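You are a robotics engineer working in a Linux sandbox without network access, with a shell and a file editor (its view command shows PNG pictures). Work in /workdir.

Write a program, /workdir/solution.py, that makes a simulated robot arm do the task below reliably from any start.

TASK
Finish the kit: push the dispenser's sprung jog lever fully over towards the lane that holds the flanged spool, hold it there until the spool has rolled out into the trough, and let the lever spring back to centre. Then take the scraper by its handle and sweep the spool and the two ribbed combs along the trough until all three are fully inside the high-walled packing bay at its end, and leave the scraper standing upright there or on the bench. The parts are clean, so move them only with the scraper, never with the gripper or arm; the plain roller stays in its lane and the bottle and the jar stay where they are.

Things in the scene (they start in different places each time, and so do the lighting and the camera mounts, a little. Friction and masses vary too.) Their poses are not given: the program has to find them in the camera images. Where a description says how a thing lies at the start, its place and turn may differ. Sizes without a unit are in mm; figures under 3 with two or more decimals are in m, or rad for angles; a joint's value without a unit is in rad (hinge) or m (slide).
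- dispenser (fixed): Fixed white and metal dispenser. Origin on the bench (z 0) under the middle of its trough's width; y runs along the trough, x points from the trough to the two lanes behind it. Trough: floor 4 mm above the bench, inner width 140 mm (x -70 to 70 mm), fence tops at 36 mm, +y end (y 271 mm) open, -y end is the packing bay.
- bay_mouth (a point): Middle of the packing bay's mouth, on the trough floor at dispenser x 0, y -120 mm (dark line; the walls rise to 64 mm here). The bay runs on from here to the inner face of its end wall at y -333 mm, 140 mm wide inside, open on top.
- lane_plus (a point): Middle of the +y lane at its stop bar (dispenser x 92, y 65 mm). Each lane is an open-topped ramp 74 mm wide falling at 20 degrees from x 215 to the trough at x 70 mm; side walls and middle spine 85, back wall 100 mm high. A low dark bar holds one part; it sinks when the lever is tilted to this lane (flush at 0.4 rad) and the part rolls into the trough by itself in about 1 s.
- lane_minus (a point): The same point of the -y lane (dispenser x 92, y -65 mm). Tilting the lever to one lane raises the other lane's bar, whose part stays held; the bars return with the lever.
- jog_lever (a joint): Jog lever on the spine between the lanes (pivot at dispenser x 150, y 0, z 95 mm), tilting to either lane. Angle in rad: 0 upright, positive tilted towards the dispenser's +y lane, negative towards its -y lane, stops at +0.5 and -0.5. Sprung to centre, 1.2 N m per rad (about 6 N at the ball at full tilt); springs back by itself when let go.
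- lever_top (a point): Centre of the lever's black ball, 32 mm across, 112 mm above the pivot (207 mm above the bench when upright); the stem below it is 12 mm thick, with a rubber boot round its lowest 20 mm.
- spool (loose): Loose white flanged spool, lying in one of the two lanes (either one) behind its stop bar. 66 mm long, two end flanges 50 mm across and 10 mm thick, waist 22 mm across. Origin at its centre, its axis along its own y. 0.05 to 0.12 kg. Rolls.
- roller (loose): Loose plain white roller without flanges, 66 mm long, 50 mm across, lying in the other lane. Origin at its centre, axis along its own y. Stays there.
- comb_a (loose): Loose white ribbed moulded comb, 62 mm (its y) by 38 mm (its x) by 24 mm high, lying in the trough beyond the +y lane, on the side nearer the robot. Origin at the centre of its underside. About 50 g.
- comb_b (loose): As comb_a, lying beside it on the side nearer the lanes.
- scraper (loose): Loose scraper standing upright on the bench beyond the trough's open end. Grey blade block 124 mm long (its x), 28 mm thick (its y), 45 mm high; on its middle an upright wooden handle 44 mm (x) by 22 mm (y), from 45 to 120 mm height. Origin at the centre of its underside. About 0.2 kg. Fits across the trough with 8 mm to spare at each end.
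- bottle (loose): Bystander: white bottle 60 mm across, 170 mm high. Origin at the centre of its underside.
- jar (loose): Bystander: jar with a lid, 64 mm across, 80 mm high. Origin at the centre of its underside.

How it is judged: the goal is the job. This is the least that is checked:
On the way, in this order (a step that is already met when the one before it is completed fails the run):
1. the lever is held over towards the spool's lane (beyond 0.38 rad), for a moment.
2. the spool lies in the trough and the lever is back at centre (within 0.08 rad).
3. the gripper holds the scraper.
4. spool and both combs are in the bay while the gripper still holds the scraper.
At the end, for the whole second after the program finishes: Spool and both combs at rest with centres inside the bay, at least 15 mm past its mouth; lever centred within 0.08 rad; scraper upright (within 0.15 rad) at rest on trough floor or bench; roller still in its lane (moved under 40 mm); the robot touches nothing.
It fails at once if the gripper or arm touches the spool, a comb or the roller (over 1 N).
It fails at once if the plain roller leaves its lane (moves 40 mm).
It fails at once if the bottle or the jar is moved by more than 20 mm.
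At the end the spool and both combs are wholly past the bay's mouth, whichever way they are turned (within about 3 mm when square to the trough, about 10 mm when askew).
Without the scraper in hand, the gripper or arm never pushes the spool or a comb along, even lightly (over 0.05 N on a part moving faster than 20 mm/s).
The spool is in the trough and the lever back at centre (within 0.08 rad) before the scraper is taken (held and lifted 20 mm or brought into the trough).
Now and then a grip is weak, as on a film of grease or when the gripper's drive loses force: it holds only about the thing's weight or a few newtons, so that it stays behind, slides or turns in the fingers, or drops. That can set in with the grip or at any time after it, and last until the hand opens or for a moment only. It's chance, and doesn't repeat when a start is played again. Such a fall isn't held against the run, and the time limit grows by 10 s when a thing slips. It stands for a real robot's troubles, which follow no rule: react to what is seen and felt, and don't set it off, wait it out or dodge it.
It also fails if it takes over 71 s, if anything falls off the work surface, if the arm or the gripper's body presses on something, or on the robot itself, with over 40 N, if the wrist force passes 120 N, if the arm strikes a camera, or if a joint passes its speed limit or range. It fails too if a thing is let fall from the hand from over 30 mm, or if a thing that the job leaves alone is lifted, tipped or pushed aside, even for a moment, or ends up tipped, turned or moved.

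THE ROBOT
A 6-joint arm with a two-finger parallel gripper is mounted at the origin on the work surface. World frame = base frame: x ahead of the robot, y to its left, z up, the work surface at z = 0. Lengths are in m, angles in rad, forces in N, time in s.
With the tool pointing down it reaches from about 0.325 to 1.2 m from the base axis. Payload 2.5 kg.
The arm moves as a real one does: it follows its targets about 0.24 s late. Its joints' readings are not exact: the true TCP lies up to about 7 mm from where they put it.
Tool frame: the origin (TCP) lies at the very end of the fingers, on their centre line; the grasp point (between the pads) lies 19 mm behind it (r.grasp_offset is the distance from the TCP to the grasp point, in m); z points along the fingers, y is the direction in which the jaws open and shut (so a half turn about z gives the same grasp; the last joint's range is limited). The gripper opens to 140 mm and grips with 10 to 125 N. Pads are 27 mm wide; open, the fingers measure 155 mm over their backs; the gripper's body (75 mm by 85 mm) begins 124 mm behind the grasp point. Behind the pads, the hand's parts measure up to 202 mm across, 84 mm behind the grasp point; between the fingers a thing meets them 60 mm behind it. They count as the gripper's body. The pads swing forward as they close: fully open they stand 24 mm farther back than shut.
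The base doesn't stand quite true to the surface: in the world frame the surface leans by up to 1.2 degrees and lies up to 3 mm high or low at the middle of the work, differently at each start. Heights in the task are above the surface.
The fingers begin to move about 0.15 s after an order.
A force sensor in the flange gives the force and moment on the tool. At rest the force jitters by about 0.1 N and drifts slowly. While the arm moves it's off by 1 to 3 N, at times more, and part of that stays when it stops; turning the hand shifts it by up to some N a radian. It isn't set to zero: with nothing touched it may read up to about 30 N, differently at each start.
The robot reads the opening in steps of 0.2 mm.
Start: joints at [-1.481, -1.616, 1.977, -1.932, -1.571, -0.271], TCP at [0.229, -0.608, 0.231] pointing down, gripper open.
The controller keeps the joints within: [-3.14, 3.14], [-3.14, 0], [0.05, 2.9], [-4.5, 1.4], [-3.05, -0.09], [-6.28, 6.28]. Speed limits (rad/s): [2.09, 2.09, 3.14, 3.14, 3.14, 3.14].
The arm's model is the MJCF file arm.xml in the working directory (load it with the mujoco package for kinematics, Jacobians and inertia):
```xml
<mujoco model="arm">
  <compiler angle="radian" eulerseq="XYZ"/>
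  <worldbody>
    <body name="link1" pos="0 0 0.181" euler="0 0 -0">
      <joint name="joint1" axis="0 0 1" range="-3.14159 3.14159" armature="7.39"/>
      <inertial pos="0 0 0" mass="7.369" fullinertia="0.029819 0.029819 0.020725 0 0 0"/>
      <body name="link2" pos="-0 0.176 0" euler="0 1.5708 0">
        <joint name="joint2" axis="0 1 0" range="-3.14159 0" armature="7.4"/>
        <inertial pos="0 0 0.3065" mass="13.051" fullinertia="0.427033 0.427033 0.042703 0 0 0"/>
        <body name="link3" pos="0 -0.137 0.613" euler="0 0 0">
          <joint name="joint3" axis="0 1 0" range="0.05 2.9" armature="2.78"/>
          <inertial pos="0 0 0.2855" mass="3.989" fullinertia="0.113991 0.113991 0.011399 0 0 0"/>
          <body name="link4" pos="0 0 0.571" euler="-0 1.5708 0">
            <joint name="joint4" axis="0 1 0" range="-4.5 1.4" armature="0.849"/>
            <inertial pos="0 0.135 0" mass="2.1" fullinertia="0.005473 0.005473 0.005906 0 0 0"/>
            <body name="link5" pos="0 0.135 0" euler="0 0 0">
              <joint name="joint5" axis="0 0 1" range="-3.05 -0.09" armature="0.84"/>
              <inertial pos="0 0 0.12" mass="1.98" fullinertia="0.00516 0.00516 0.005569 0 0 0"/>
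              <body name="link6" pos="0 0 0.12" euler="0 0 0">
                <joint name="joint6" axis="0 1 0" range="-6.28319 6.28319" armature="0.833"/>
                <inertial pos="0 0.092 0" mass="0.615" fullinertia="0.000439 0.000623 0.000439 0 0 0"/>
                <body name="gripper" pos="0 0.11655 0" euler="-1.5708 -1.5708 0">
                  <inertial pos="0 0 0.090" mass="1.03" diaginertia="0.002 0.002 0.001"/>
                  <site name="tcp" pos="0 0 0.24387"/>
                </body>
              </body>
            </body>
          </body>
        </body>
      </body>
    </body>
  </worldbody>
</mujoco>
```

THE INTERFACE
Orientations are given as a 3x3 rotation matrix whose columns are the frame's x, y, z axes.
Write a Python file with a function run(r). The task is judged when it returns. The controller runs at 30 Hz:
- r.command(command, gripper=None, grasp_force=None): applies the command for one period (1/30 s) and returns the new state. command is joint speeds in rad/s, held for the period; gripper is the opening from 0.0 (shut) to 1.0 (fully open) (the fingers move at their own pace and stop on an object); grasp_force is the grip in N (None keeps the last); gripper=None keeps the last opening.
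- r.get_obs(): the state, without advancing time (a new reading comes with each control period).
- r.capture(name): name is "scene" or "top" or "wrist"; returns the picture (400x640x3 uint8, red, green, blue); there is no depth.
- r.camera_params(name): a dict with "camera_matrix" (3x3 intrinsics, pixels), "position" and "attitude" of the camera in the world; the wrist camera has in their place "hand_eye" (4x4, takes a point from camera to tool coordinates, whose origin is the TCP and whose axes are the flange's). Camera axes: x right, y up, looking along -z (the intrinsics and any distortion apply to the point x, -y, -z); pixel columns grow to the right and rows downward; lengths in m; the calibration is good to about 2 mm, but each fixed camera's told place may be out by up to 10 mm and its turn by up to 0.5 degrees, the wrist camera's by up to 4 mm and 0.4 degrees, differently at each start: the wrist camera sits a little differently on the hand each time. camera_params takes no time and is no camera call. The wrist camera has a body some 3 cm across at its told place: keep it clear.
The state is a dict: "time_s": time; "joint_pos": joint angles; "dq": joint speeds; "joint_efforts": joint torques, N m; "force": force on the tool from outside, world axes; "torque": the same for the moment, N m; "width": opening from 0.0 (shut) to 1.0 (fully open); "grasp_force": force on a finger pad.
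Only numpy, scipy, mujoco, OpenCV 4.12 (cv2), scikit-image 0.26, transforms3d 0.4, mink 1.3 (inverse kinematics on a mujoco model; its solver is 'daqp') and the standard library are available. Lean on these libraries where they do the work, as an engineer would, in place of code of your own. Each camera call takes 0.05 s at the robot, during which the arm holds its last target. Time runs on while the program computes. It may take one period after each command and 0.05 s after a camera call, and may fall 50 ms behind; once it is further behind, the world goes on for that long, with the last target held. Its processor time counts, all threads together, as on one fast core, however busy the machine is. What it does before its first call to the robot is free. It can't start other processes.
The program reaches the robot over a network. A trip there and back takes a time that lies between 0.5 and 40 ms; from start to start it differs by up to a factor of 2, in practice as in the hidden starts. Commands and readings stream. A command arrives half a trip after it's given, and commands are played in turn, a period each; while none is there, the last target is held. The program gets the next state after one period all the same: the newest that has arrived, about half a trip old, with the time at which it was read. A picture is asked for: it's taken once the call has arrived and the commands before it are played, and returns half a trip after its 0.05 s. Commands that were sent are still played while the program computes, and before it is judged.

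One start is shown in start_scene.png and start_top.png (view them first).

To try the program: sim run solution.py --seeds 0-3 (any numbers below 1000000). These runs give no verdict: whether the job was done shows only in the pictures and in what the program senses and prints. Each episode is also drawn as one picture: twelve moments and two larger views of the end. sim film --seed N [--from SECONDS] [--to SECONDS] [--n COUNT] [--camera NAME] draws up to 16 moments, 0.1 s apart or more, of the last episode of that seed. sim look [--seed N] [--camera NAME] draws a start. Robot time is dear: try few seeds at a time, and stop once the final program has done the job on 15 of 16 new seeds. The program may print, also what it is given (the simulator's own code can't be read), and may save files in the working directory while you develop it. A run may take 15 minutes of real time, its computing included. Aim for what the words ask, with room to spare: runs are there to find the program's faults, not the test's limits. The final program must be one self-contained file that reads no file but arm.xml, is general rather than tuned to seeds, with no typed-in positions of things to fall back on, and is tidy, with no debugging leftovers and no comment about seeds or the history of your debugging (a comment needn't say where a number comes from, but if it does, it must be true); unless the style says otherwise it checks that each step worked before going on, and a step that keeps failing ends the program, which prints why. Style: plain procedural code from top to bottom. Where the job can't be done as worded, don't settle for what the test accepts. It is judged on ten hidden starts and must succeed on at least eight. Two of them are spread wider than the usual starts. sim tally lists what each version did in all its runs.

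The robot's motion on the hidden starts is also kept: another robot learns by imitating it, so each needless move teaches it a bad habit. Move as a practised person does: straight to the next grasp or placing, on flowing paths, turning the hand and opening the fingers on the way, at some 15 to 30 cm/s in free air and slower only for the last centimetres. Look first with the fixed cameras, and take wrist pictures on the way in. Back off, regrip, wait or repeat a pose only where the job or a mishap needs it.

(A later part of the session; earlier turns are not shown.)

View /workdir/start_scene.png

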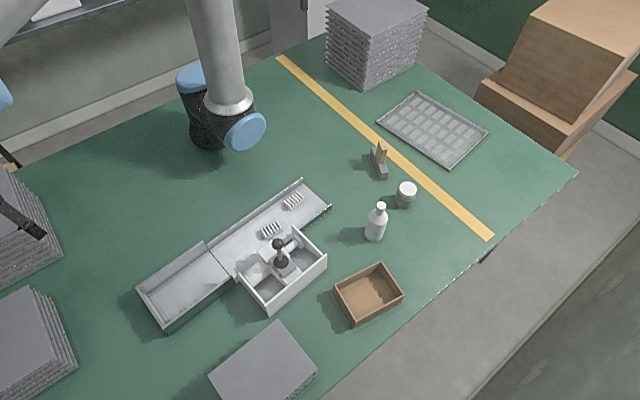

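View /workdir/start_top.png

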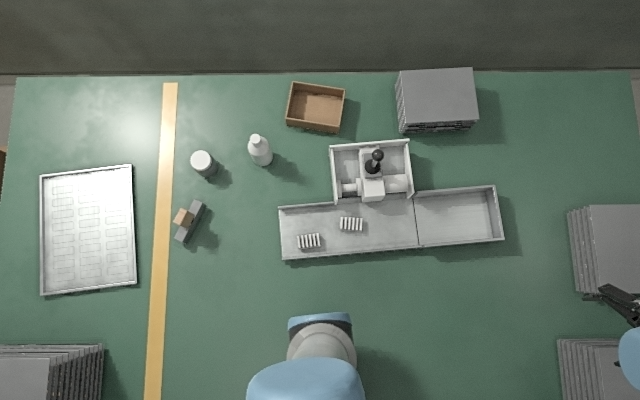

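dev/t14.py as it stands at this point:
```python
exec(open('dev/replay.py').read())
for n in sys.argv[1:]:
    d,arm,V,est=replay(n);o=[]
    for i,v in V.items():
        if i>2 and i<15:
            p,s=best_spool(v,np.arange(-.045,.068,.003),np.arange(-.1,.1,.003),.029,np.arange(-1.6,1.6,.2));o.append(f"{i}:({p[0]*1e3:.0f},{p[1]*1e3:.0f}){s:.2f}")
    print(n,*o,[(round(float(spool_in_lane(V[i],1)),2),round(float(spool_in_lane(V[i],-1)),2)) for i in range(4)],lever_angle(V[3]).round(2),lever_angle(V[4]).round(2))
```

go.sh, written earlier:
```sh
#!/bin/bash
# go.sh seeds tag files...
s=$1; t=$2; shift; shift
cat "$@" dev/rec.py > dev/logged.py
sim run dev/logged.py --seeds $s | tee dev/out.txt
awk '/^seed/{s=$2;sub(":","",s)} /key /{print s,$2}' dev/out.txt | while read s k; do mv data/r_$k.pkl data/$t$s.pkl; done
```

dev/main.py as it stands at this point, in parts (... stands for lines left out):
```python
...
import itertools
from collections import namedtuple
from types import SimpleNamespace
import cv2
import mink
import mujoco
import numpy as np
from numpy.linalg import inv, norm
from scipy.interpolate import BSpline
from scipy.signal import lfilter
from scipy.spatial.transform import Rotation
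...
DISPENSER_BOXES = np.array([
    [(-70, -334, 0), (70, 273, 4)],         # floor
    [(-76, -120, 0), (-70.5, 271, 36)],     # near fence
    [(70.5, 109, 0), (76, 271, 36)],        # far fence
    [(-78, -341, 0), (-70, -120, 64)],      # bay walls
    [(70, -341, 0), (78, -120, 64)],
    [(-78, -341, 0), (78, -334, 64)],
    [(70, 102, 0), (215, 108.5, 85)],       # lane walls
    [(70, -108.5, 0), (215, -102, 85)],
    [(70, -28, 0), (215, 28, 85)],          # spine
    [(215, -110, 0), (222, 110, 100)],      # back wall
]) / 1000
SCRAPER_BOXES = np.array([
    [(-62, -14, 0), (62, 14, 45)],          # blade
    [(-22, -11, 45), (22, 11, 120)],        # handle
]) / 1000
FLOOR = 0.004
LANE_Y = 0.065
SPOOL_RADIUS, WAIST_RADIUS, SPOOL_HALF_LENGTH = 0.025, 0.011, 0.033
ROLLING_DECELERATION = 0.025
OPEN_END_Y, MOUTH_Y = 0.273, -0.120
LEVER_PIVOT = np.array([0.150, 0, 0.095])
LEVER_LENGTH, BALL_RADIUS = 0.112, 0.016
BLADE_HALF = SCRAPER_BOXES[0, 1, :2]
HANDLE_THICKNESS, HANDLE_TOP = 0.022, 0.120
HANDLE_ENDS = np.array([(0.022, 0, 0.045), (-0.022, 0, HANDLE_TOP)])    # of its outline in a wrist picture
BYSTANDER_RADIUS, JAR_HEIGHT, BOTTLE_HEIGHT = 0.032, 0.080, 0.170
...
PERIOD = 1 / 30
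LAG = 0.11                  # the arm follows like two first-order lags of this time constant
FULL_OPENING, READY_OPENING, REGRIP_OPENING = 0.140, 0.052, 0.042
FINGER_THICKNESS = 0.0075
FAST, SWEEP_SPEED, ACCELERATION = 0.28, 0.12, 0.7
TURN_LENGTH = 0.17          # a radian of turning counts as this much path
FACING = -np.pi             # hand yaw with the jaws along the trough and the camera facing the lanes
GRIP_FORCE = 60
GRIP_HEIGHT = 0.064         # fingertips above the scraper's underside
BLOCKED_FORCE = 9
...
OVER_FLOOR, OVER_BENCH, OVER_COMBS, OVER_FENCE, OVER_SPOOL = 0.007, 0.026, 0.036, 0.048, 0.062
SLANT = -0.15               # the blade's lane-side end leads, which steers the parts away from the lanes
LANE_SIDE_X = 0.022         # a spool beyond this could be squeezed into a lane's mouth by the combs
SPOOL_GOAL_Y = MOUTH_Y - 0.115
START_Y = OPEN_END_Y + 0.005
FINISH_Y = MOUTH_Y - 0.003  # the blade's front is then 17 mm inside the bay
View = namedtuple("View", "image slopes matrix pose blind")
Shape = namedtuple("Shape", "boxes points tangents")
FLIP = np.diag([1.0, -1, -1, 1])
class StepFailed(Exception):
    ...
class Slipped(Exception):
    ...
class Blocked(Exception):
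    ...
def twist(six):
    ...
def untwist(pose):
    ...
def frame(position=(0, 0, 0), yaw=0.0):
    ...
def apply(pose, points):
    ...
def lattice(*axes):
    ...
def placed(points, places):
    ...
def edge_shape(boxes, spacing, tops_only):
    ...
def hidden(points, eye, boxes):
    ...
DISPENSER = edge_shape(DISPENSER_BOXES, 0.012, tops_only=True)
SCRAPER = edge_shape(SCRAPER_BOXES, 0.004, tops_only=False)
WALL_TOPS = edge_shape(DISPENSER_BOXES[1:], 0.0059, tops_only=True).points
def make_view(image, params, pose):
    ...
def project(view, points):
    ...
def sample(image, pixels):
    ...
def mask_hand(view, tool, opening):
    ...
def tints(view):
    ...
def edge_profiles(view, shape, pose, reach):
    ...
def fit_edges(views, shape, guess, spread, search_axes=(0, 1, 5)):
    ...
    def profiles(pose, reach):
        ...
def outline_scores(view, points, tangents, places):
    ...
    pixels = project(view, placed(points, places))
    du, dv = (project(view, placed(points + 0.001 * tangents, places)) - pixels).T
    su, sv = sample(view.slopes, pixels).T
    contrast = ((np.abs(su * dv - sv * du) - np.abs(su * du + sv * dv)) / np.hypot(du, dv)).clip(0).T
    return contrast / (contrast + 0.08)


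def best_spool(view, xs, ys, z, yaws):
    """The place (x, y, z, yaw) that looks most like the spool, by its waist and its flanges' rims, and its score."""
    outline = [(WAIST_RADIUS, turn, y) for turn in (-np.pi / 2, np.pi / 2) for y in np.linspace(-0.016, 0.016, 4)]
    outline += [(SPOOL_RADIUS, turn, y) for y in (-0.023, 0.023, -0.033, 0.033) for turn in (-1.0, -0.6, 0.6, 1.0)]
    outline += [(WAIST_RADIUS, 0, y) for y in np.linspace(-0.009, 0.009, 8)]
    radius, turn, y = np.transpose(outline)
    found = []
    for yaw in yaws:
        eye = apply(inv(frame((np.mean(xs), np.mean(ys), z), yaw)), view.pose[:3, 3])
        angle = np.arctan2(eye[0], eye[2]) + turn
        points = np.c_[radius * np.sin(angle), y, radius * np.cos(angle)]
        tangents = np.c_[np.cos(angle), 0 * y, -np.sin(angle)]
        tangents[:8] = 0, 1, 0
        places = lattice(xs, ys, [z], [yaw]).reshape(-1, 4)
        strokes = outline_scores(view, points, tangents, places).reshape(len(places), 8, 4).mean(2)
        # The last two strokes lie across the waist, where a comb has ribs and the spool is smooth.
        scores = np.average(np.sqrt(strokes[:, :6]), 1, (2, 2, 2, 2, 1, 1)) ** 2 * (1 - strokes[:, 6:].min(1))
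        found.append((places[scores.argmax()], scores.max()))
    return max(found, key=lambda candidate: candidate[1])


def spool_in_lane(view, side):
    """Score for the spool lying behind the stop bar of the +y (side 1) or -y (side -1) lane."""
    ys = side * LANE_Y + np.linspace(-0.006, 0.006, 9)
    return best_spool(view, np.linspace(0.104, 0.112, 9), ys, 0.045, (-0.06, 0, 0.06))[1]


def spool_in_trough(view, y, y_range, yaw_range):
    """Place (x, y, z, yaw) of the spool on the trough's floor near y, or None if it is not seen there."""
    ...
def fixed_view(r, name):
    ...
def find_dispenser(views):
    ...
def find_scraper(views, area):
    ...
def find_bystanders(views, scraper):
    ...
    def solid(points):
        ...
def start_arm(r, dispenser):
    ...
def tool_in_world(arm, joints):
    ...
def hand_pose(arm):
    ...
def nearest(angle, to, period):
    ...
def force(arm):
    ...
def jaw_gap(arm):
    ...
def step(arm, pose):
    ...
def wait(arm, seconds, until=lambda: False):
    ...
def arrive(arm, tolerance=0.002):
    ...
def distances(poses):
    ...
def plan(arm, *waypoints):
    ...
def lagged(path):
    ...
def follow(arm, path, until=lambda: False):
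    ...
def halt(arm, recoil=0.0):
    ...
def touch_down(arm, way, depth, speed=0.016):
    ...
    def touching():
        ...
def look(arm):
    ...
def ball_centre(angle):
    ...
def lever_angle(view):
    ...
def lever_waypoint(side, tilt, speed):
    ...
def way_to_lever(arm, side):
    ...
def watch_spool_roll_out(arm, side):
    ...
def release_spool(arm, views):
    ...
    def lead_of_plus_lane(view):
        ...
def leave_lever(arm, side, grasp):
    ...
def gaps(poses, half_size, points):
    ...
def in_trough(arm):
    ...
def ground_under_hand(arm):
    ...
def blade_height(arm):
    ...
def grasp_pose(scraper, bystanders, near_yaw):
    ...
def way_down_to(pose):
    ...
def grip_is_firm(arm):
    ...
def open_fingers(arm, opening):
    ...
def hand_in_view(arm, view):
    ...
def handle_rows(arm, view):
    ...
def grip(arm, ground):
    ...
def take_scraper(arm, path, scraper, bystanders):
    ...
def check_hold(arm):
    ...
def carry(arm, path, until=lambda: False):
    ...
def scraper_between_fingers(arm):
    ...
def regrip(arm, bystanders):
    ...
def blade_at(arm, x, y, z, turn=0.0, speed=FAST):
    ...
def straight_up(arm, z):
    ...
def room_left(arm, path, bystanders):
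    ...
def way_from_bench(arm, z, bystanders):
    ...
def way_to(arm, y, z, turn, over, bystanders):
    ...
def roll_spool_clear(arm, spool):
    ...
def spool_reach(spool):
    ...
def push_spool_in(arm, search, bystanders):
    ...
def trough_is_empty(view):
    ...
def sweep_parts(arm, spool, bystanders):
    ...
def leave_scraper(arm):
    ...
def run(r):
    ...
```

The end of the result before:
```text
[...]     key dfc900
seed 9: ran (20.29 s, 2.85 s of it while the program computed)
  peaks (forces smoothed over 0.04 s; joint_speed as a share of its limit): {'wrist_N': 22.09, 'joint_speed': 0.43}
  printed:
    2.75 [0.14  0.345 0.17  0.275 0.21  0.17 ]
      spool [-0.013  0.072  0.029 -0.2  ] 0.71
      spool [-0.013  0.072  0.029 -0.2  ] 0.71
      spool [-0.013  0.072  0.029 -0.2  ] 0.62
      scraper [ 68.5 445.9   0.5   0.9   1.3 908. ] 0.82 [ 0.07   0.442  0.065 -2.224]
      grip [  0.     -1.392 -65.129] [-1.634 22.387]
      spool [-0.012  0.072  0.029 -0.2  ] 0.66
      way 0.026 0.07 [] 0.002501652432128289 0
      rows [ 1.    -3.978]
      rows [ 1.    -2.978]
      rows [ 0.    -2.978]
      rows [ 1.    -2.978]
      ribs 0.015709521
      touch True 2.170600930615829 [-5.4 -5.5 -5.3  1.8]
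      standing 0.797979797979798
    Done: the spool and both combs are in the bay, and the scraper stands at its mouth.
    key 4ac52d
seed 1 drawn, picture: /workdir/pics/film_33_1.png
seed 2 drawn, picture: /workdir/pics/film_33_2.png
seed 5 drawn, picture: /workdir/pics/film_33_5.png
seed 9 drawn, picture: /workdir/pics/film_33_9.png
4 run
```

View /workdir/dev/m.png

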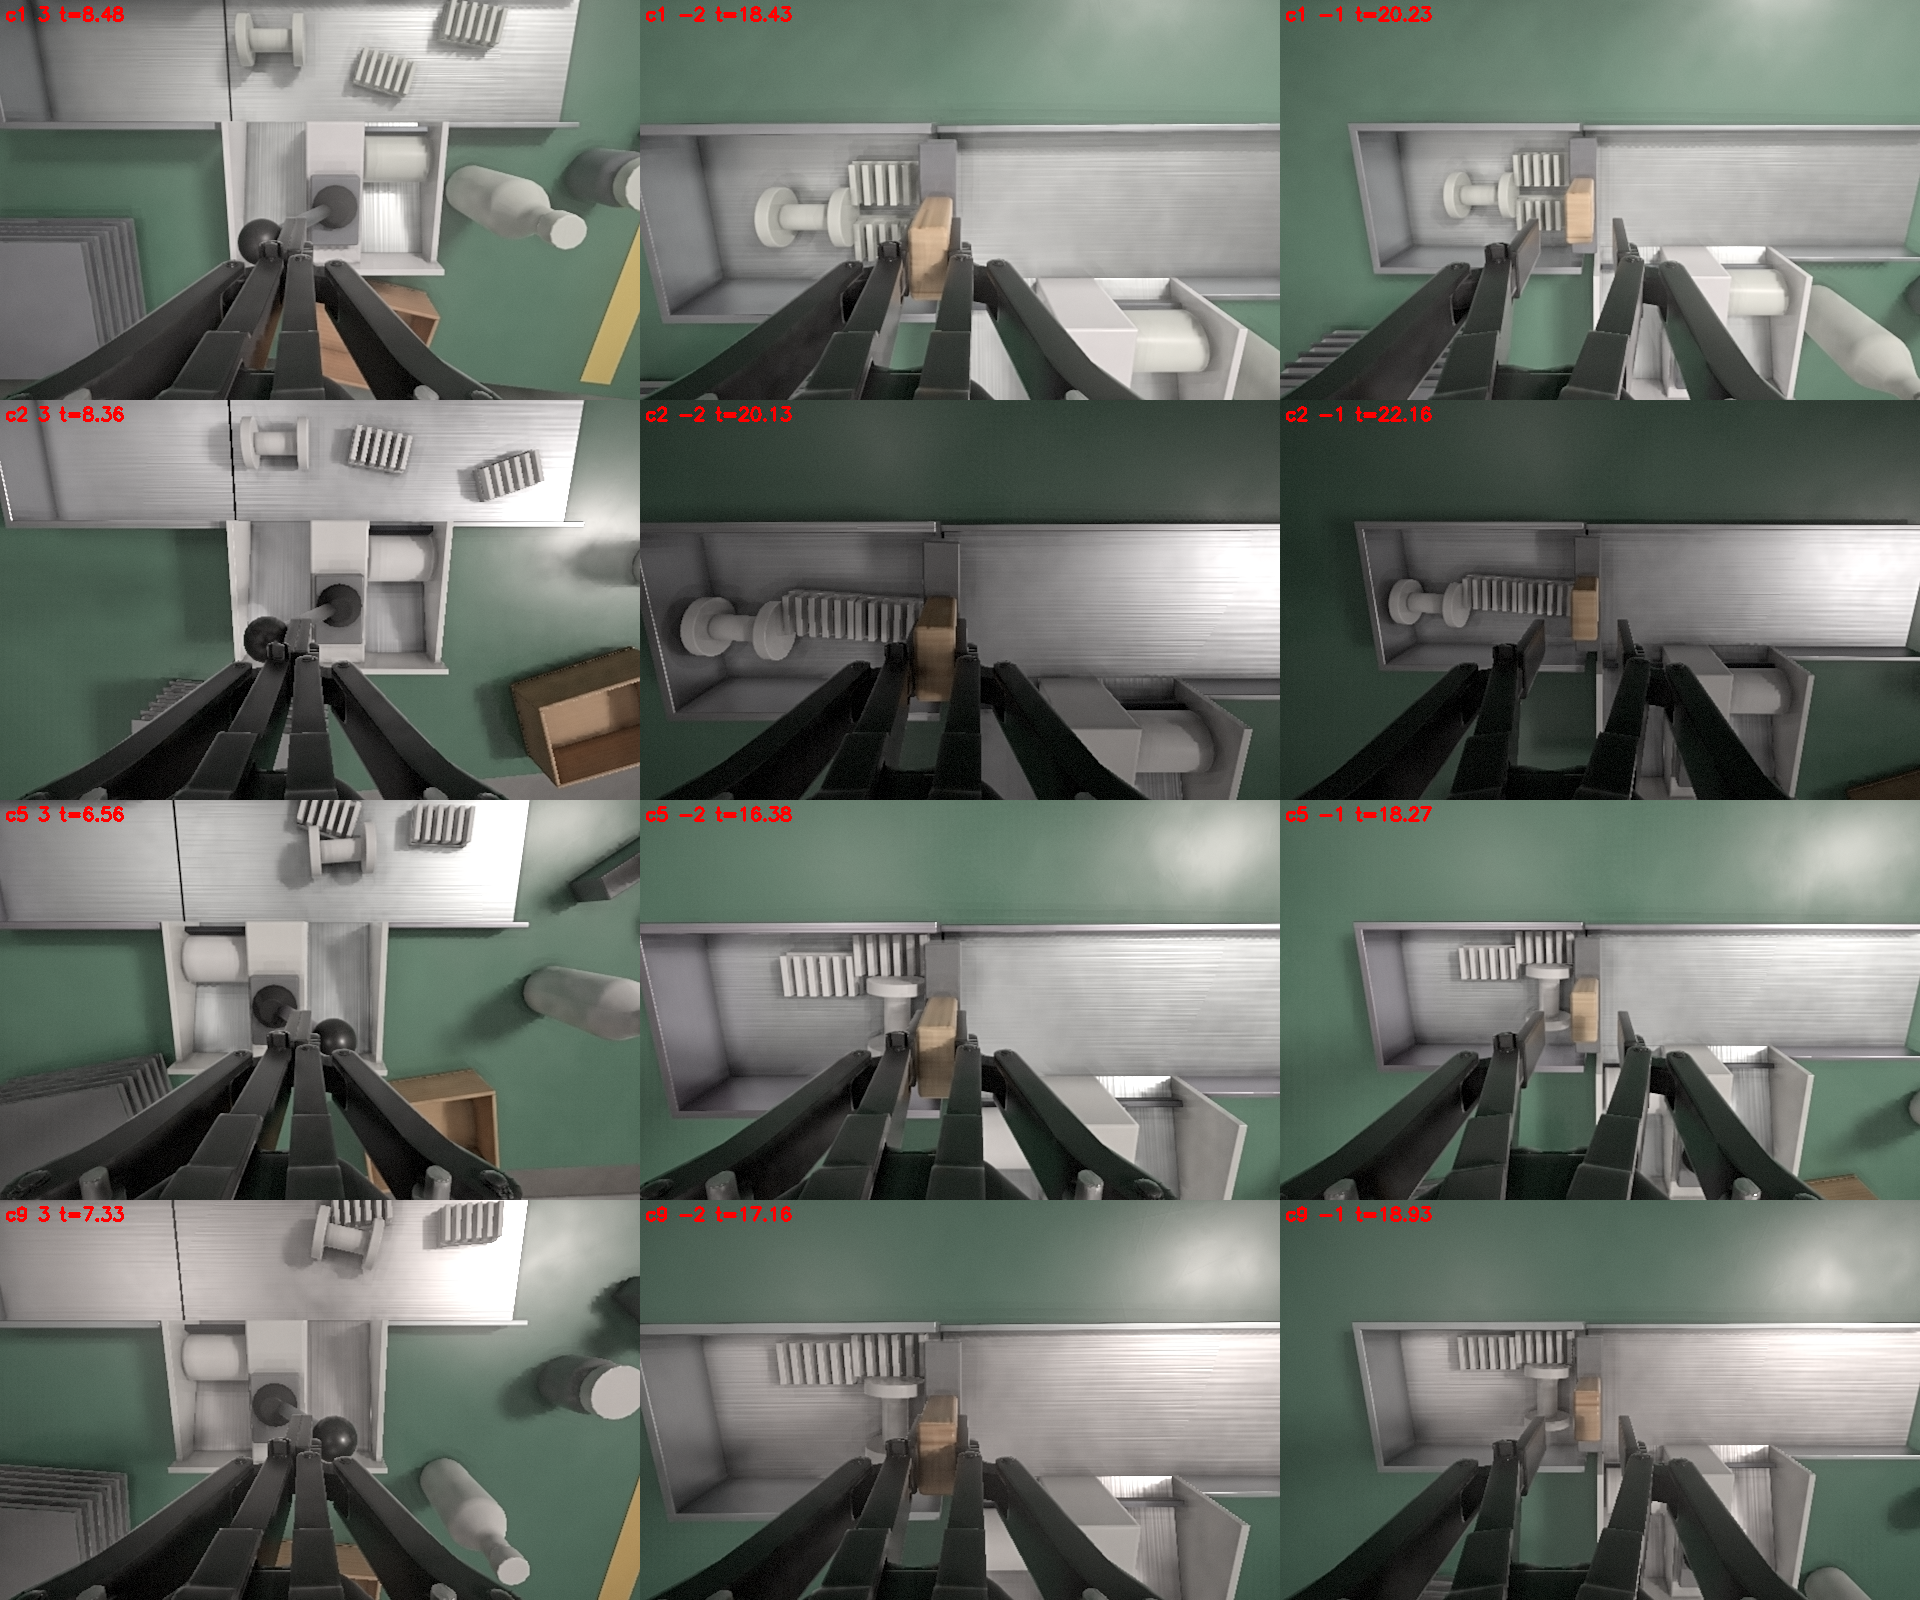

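```bash
cd /workdir; cat > dev/p4.py <<'E'
def run(r):
    import os,resource
    cv2.setNumThreads(1)
    def T(n): u=resource.getrusage(0);print(n,r.command(np.zeros(6))['time_s'],round(u.ru_utime,2),round(u.ru_stime,2),u.ru_minflt)
    T('0');v=[fixed_view(r, "top"), fixed_view(r, "scene")];T('views')
    for k in range(2):
        dispenser, views = find_dispenser(v);T('disp')
        s=find_scraper(views, lattice(np.arange(-0.45, 0.45, 0.005), np.arange(0.2, 0.85, 0.005), [0.0])[:, :, 0]);T('scr')
        find_bystanders(views,s);T('by')
E
timeout 900 dev/go.sh 20-23 st dev/main.py dev/p4.py
export OMP_NUM_THREADS=1 OPENBLAS_NUM_THREADS=1; python - <<'E'
exec(open('dev/ed.py').read())
cut("def best_spool","def spool_in_lane",'''def best_spool(view, xs, ys, z, yaws):
    """The place (x, y, z, yaw) that looks most like the spool, and its score.

    Short strokes of four points are tested for edges. These must show along the sides of the waist and the rims
    of the flanges, and not on top of the waist, where a comb would have its ribs."""
    waist, rim = np.linspace(-0.016, 0.016, 4), (-1.0, -0.6, 0.6, 1.0)
    strokes = [(WAIST_RADIUS, turn, y, 1) for turn in (-np.pi / 2, np.pi / 2) for y in waist]
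    strokes += [(SPOOL_RADIUS, turn, y, 0) for y in (-0.023, 0.023, -0.033, 0.033) for turn in rim]
    strokes += [(WAIST_RADIUS, 30 * y, y / 3, lengthwise) for lengthwise in (0, 1) for y in waist]
    radius, turn, y, lengthwise = np.transpose(strokes)
    found = []
    for yaw in yaws:
        eye = apply(inv(frame((np.mean(xs), np.mean(ys), z), yaw)), view.pose[:3, 3])
        angle = np.arctan2(eye[0], eye[2]) + turn
        points = np.c_[radius * np.sin(angle), y, radius * np.cos(angle)]
        tangents = np.where(lengthwise[:, None], (0, 1, 0), np.c_[np.cos(angle), 0 * y, -np.sin(angle)])
        places = lattice(xs, ys, [z], [yaw]).reshape(-1, 4)
        edges = outline_scores(view, points, tangents, places).reshape(len(places), 8, 4).mean(2)
        scores = np.average(np.sqrt(edges[:, :6]), 1, (2, 2, 2, 2, 1, 1)) ** 2 * (1 - edges[:, 6:].max(1) ** 2)
        found.append((places[scores.argmax()], scores.max()))
    return max(found, key=lambda candidate: candidate[1])


''')
save()
E
python dev/t14.py b0 b2 b4 b10 c5 c9; sed -i 's/(1 - edges\[:, 6:\].max(1) \*\* 2)/(1.2 - edges[:, 6:].max(1) * 1.4).clip(0, 1)/' dev/main.py; echo; python dev/t14.py b0 b2 b4 b10 c5 c9
```

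```text
seed 20: ran (2.35 s, 0.66 s of it while the program computed)
  peaks (forces smoothed over 0.04 s; joint_speed as a share of its limit): {'wrist_N': 0.03, 'joint_speed': 0.0}
  printed:
    0 0.0333 0.79 0.38 19667
    views 0.2917 0.81 1.57 24809
    disp 0.4417 0.92 3.94 35336
    scr 0.65 1.07 4.99 47478
    by 0.6833 1.14 4.99 48384
    disp 0.8 1.32 5.01 54793
    scr 1.0083 1.52 5.67 63075
    by 1.0417 1.56 5.68 63972
    key 39ba66
seed 21: ran (2.42 s, 0.72 s of it while the program computed)
  peaks (forces smoothed over 0.04 s; joint_speed as a share of its limit): {'wrist_N': 0.04, 'joint_speed': 0.0}
  printed:
    0 0.0333 0.66 0.14 19544
    views 0.2833 0.67 1.72 24175
    disp 0.4417 0.79 3.62 35030
    scr 0.7 0.99 4.2 45562
    by 0.7333 1.02 4.2 46468
    disp 0.8833 1.13 4.43 54293
    scr 1.075 1.27 4.67 63253
    by 1.1083 1.31 4.68 64105
    key e100ff
seed 22: ran (2.49 s, 0.8 s of it while the program computed)
  peaks (forces smoothed over 0.04 s; joint_speed as a share of its limit): {'wrist_N': 0.03, 'joint_speed': 0.0}
  printed:
    0 0.0333 0.8 0.08 19697
    views 0.2667 0.8 1.72 24328
    disp 0.6167 1.02 3.54 34811
    scr 0.825 1.18 4.38 44396
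    by 0.8583 1.21 4.38 45300
    disp 0.975 1.3 4.6 51702
    scr 1.15 1.43 4.81 61790
    by 1.1833 1.46 4.81 62641
    key ec423f
seed 23: ran (2.31 s, 0.61 s of it while the program computed)
  peaks (forces smoothed over 0.04 s; joint_speed as a share of its limit): {'wrist_N': 0.04, 'joint_speed': 0.0}
  printed:
    0 0.0333 0.65 0.81 19678
    views 0.3083 0.65 2.38 24357
    disp 0.525 0.77 4.12 34814
    scr 0.75 0.9 4.87 46662
    by 0.7833 0.94 4.87 47568
    disp 0.8167 1.05 4.87 53980
    scr 0.9667 1.18 4.89 64013
    by 1.0 1.21 4.89 64911
    key 7d059c
seed 20 drawn, picture: /workdir/pics/film_37_20.png
seed 21 drawn, picture: /workdir/pics/film_37_21.png
seed 22 drawn, picture: /workdir/pics/film_37_22.png
seed 23 drawn, picture: /workdir/pics/film_37_23.png
4 run
b0 3:(-12,-64)0.49 4:(27,77)0.32 5:(63,92)0.23 6:(57,-64)0.40 7:(-42,98)0.00 8:(-3,92)0.26 9:(57,-64)0.35 10:(57,-64)0.41 11:(-9,74)0.28 12:(-36,92)0.28 13:(-18,56)0.29 14:(-12,50)0.28 [(0.23, 0.62), (0.28, 0.37), (0.23, 0.5), (0.21, 0.11)] -0.51 -0.01
b2 3:(-3,-64)0.52 4:(54,-64)0.38 5:(-27,98)0.31 6:(48,-61)0.51 7:(-45,-100)0.00 8:(51,95)0.15 9:(-6,62)0.27 10:(45,-76)0.45 11:(45,-64)0.53 12:(-9,38)0.26 13:(-33,-70)0.26 14:(45,-67)0.35 [(0.2, 0.39), (0.21, 0.66), (0.21, 0.58), (0.21, 0.15)] -0.52 -0.01
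b4 3:(-12,-64)0.28 4:(57,-64)0.40 5:(57,-61)0.54 6:(-33,77)0.35 7:(-39,95)0.28 8:(-27,74)0.28 9:(-45,98)0.31 10:(57,-64)0.63 11:(-27,74)0.29 12:(-30,77)0.25 13:(-30,68)0.26 14:(-27,68)0.28 [(0.18, 0.51), (0.27, 0.32), (0.15, 0.54), (0.14, 0.05)] -0.51 -0.01
b10 3:(-27,-64)0.52 4:(60,-64)0.36 5:(-45,-100)0.00 6:(57,-64)0.32 7:(-45,-100)0.00 8:(-24,98)0.15 9:(-18,80)0.25 10:(57,-64)0.42 11:(-42,-85)0.27 12:(-30,47)0.27 13:(-42,44)0.30 14:(-33,29)0.28 [(0.2, 0.48), (0.19, 0.48), (0.23, 0.52), (0.19, 0.14)] -0.51 -0.01
c5 3:(-3,68)0.54 4:(-3,65)0.53 5:(-3,65)0.52 6:(66,98)0.01 7:(-45,-100)0.00 8:(-3,65)0.57 9:(-42,98)0.15 10:(-3,65)0.34 11:(-39,-91)0.38 12:(-45,-82)0.25 13:(66,53)0.24 14:(-42,-94)0.26 [(0.58, 0.22), (0.5, 0.24), (0.43, 0.19), (0.19, 0.18)] 0.51 0.51
c9 3:(-12,71)0.52 4:(-12,71)0.61 5:(-12,71)0.58 6:(66,98)0.06 7:(-45,-100)0.00 8:(-12,71)0.59 9:(60,98)0.02 10:(-12,71)0.30 11:(-42,-91)0.39 12:(60,50)0.22 13:(63,59)0.24 [(0.68, 0.21), (0.36, 0.27), (0.39, 0.18), (0.16, 0.19)] 0.51 0.5

b0 3:(-12,-64)0.49 4:(57,-70)0.31 5:(63,92)0.23 6:(57,-64)0.38 7:(-42,98)0.00 8:(63,95)0.23 9:(57,-64)0.35 10:(57,-64)0.41 11:(-36,95)0.29 12:(-36,92)0.28 13:(-18,56)0.29 14:(-30,95)0.27 [(0.23, 0.61), (0.23, 0.25), (0.21, 0.5), (0.21, 0.11)] -0.51 -0.01
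b2 3:(-3,-64)0.53 4:(54,-64)0.38 5:(-27,98)0.29 6:(48,-61)0.52 7:(-45,-100)0.00 8:(51,95)0.15 9:(-3,83)0.26 10:(45,-76)0.45 11:(45,-64)0.54 12:(-3,47)0.24 13:(-33,-70)0.26 14:(45,-67)0.36 [(0.18, 0.34), (0.19, 0.64), (0.22, 0.59), (0.21, 0.15)] -0.52 -0.01
b4 3:(15,-61)0.27 4:(57,-64)0.31 5:(57,-61)0.55 6:(-30,68)0.30 7:(-39,95)0.26 8:(-39,83)0.29 9:(-45,98)0.31 10:(57,-64)0.64 11:(-30,98)0.29 12:(-33,74)0.26 13:(-36,65)0.25 14:(-33,-76)0.25 [(0.18, 0.4), (0.27, 0.23), (0.15, 0.53), (0.14, 0.05)] -0.51 -0.01
b10 3:(-27,-64)0.52 4:(60,-64)0.36 5:(-45,-100)0.00 6:(54,-64)0.31 7:(-45,-100)0.00 8:(-33,98)0.14 9:(-18,80)0.23 10:(57,-64)0.42 11:(-42,-85)0.28 12:(-39,56)0.27 13:(-42,44)0.30 14:(-33,29)0.28 [(0.2, 0.38), (0.15, 0.35), (0.22, 0.53), (0.2, 0.14)] -0.51 -0.01
c5 3:(-3,68)0.52 4:(-3,65)0.53 5:(-3,65)0.51 6:(66,98)0.01 7:(-45,-100)0.00 8:(-3,65)0.54 9:(-42,98)0.15 10:(-3,65)0.34 11:(-39,-91)0.38 12:(-45,-82)0.25 13:(66,53)0.25 14:(-42,-94)0.26 [(0.56, 0.22), (0.35, 0.2), (0.42, 0.19), (0.19, 0.18)] 0.51 0.51
c9 3:(-12,74)0.50 4:(-12,71)0.60 5:(-12,71)0.56 6:(66,98)0.06 7:(-45,-100)0.00 8:(-12,71)0.51 9:(60,98)0.02 10:(-12,71)0.30 11:(-42,-91)0.39 12:(60,50)0.22 13:(-42,-94)0.24 [(0.6, 0.22), (0.28, 0.27), (0.34, 0.18), (0.16, 0.19)] 0.51 0.5
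```

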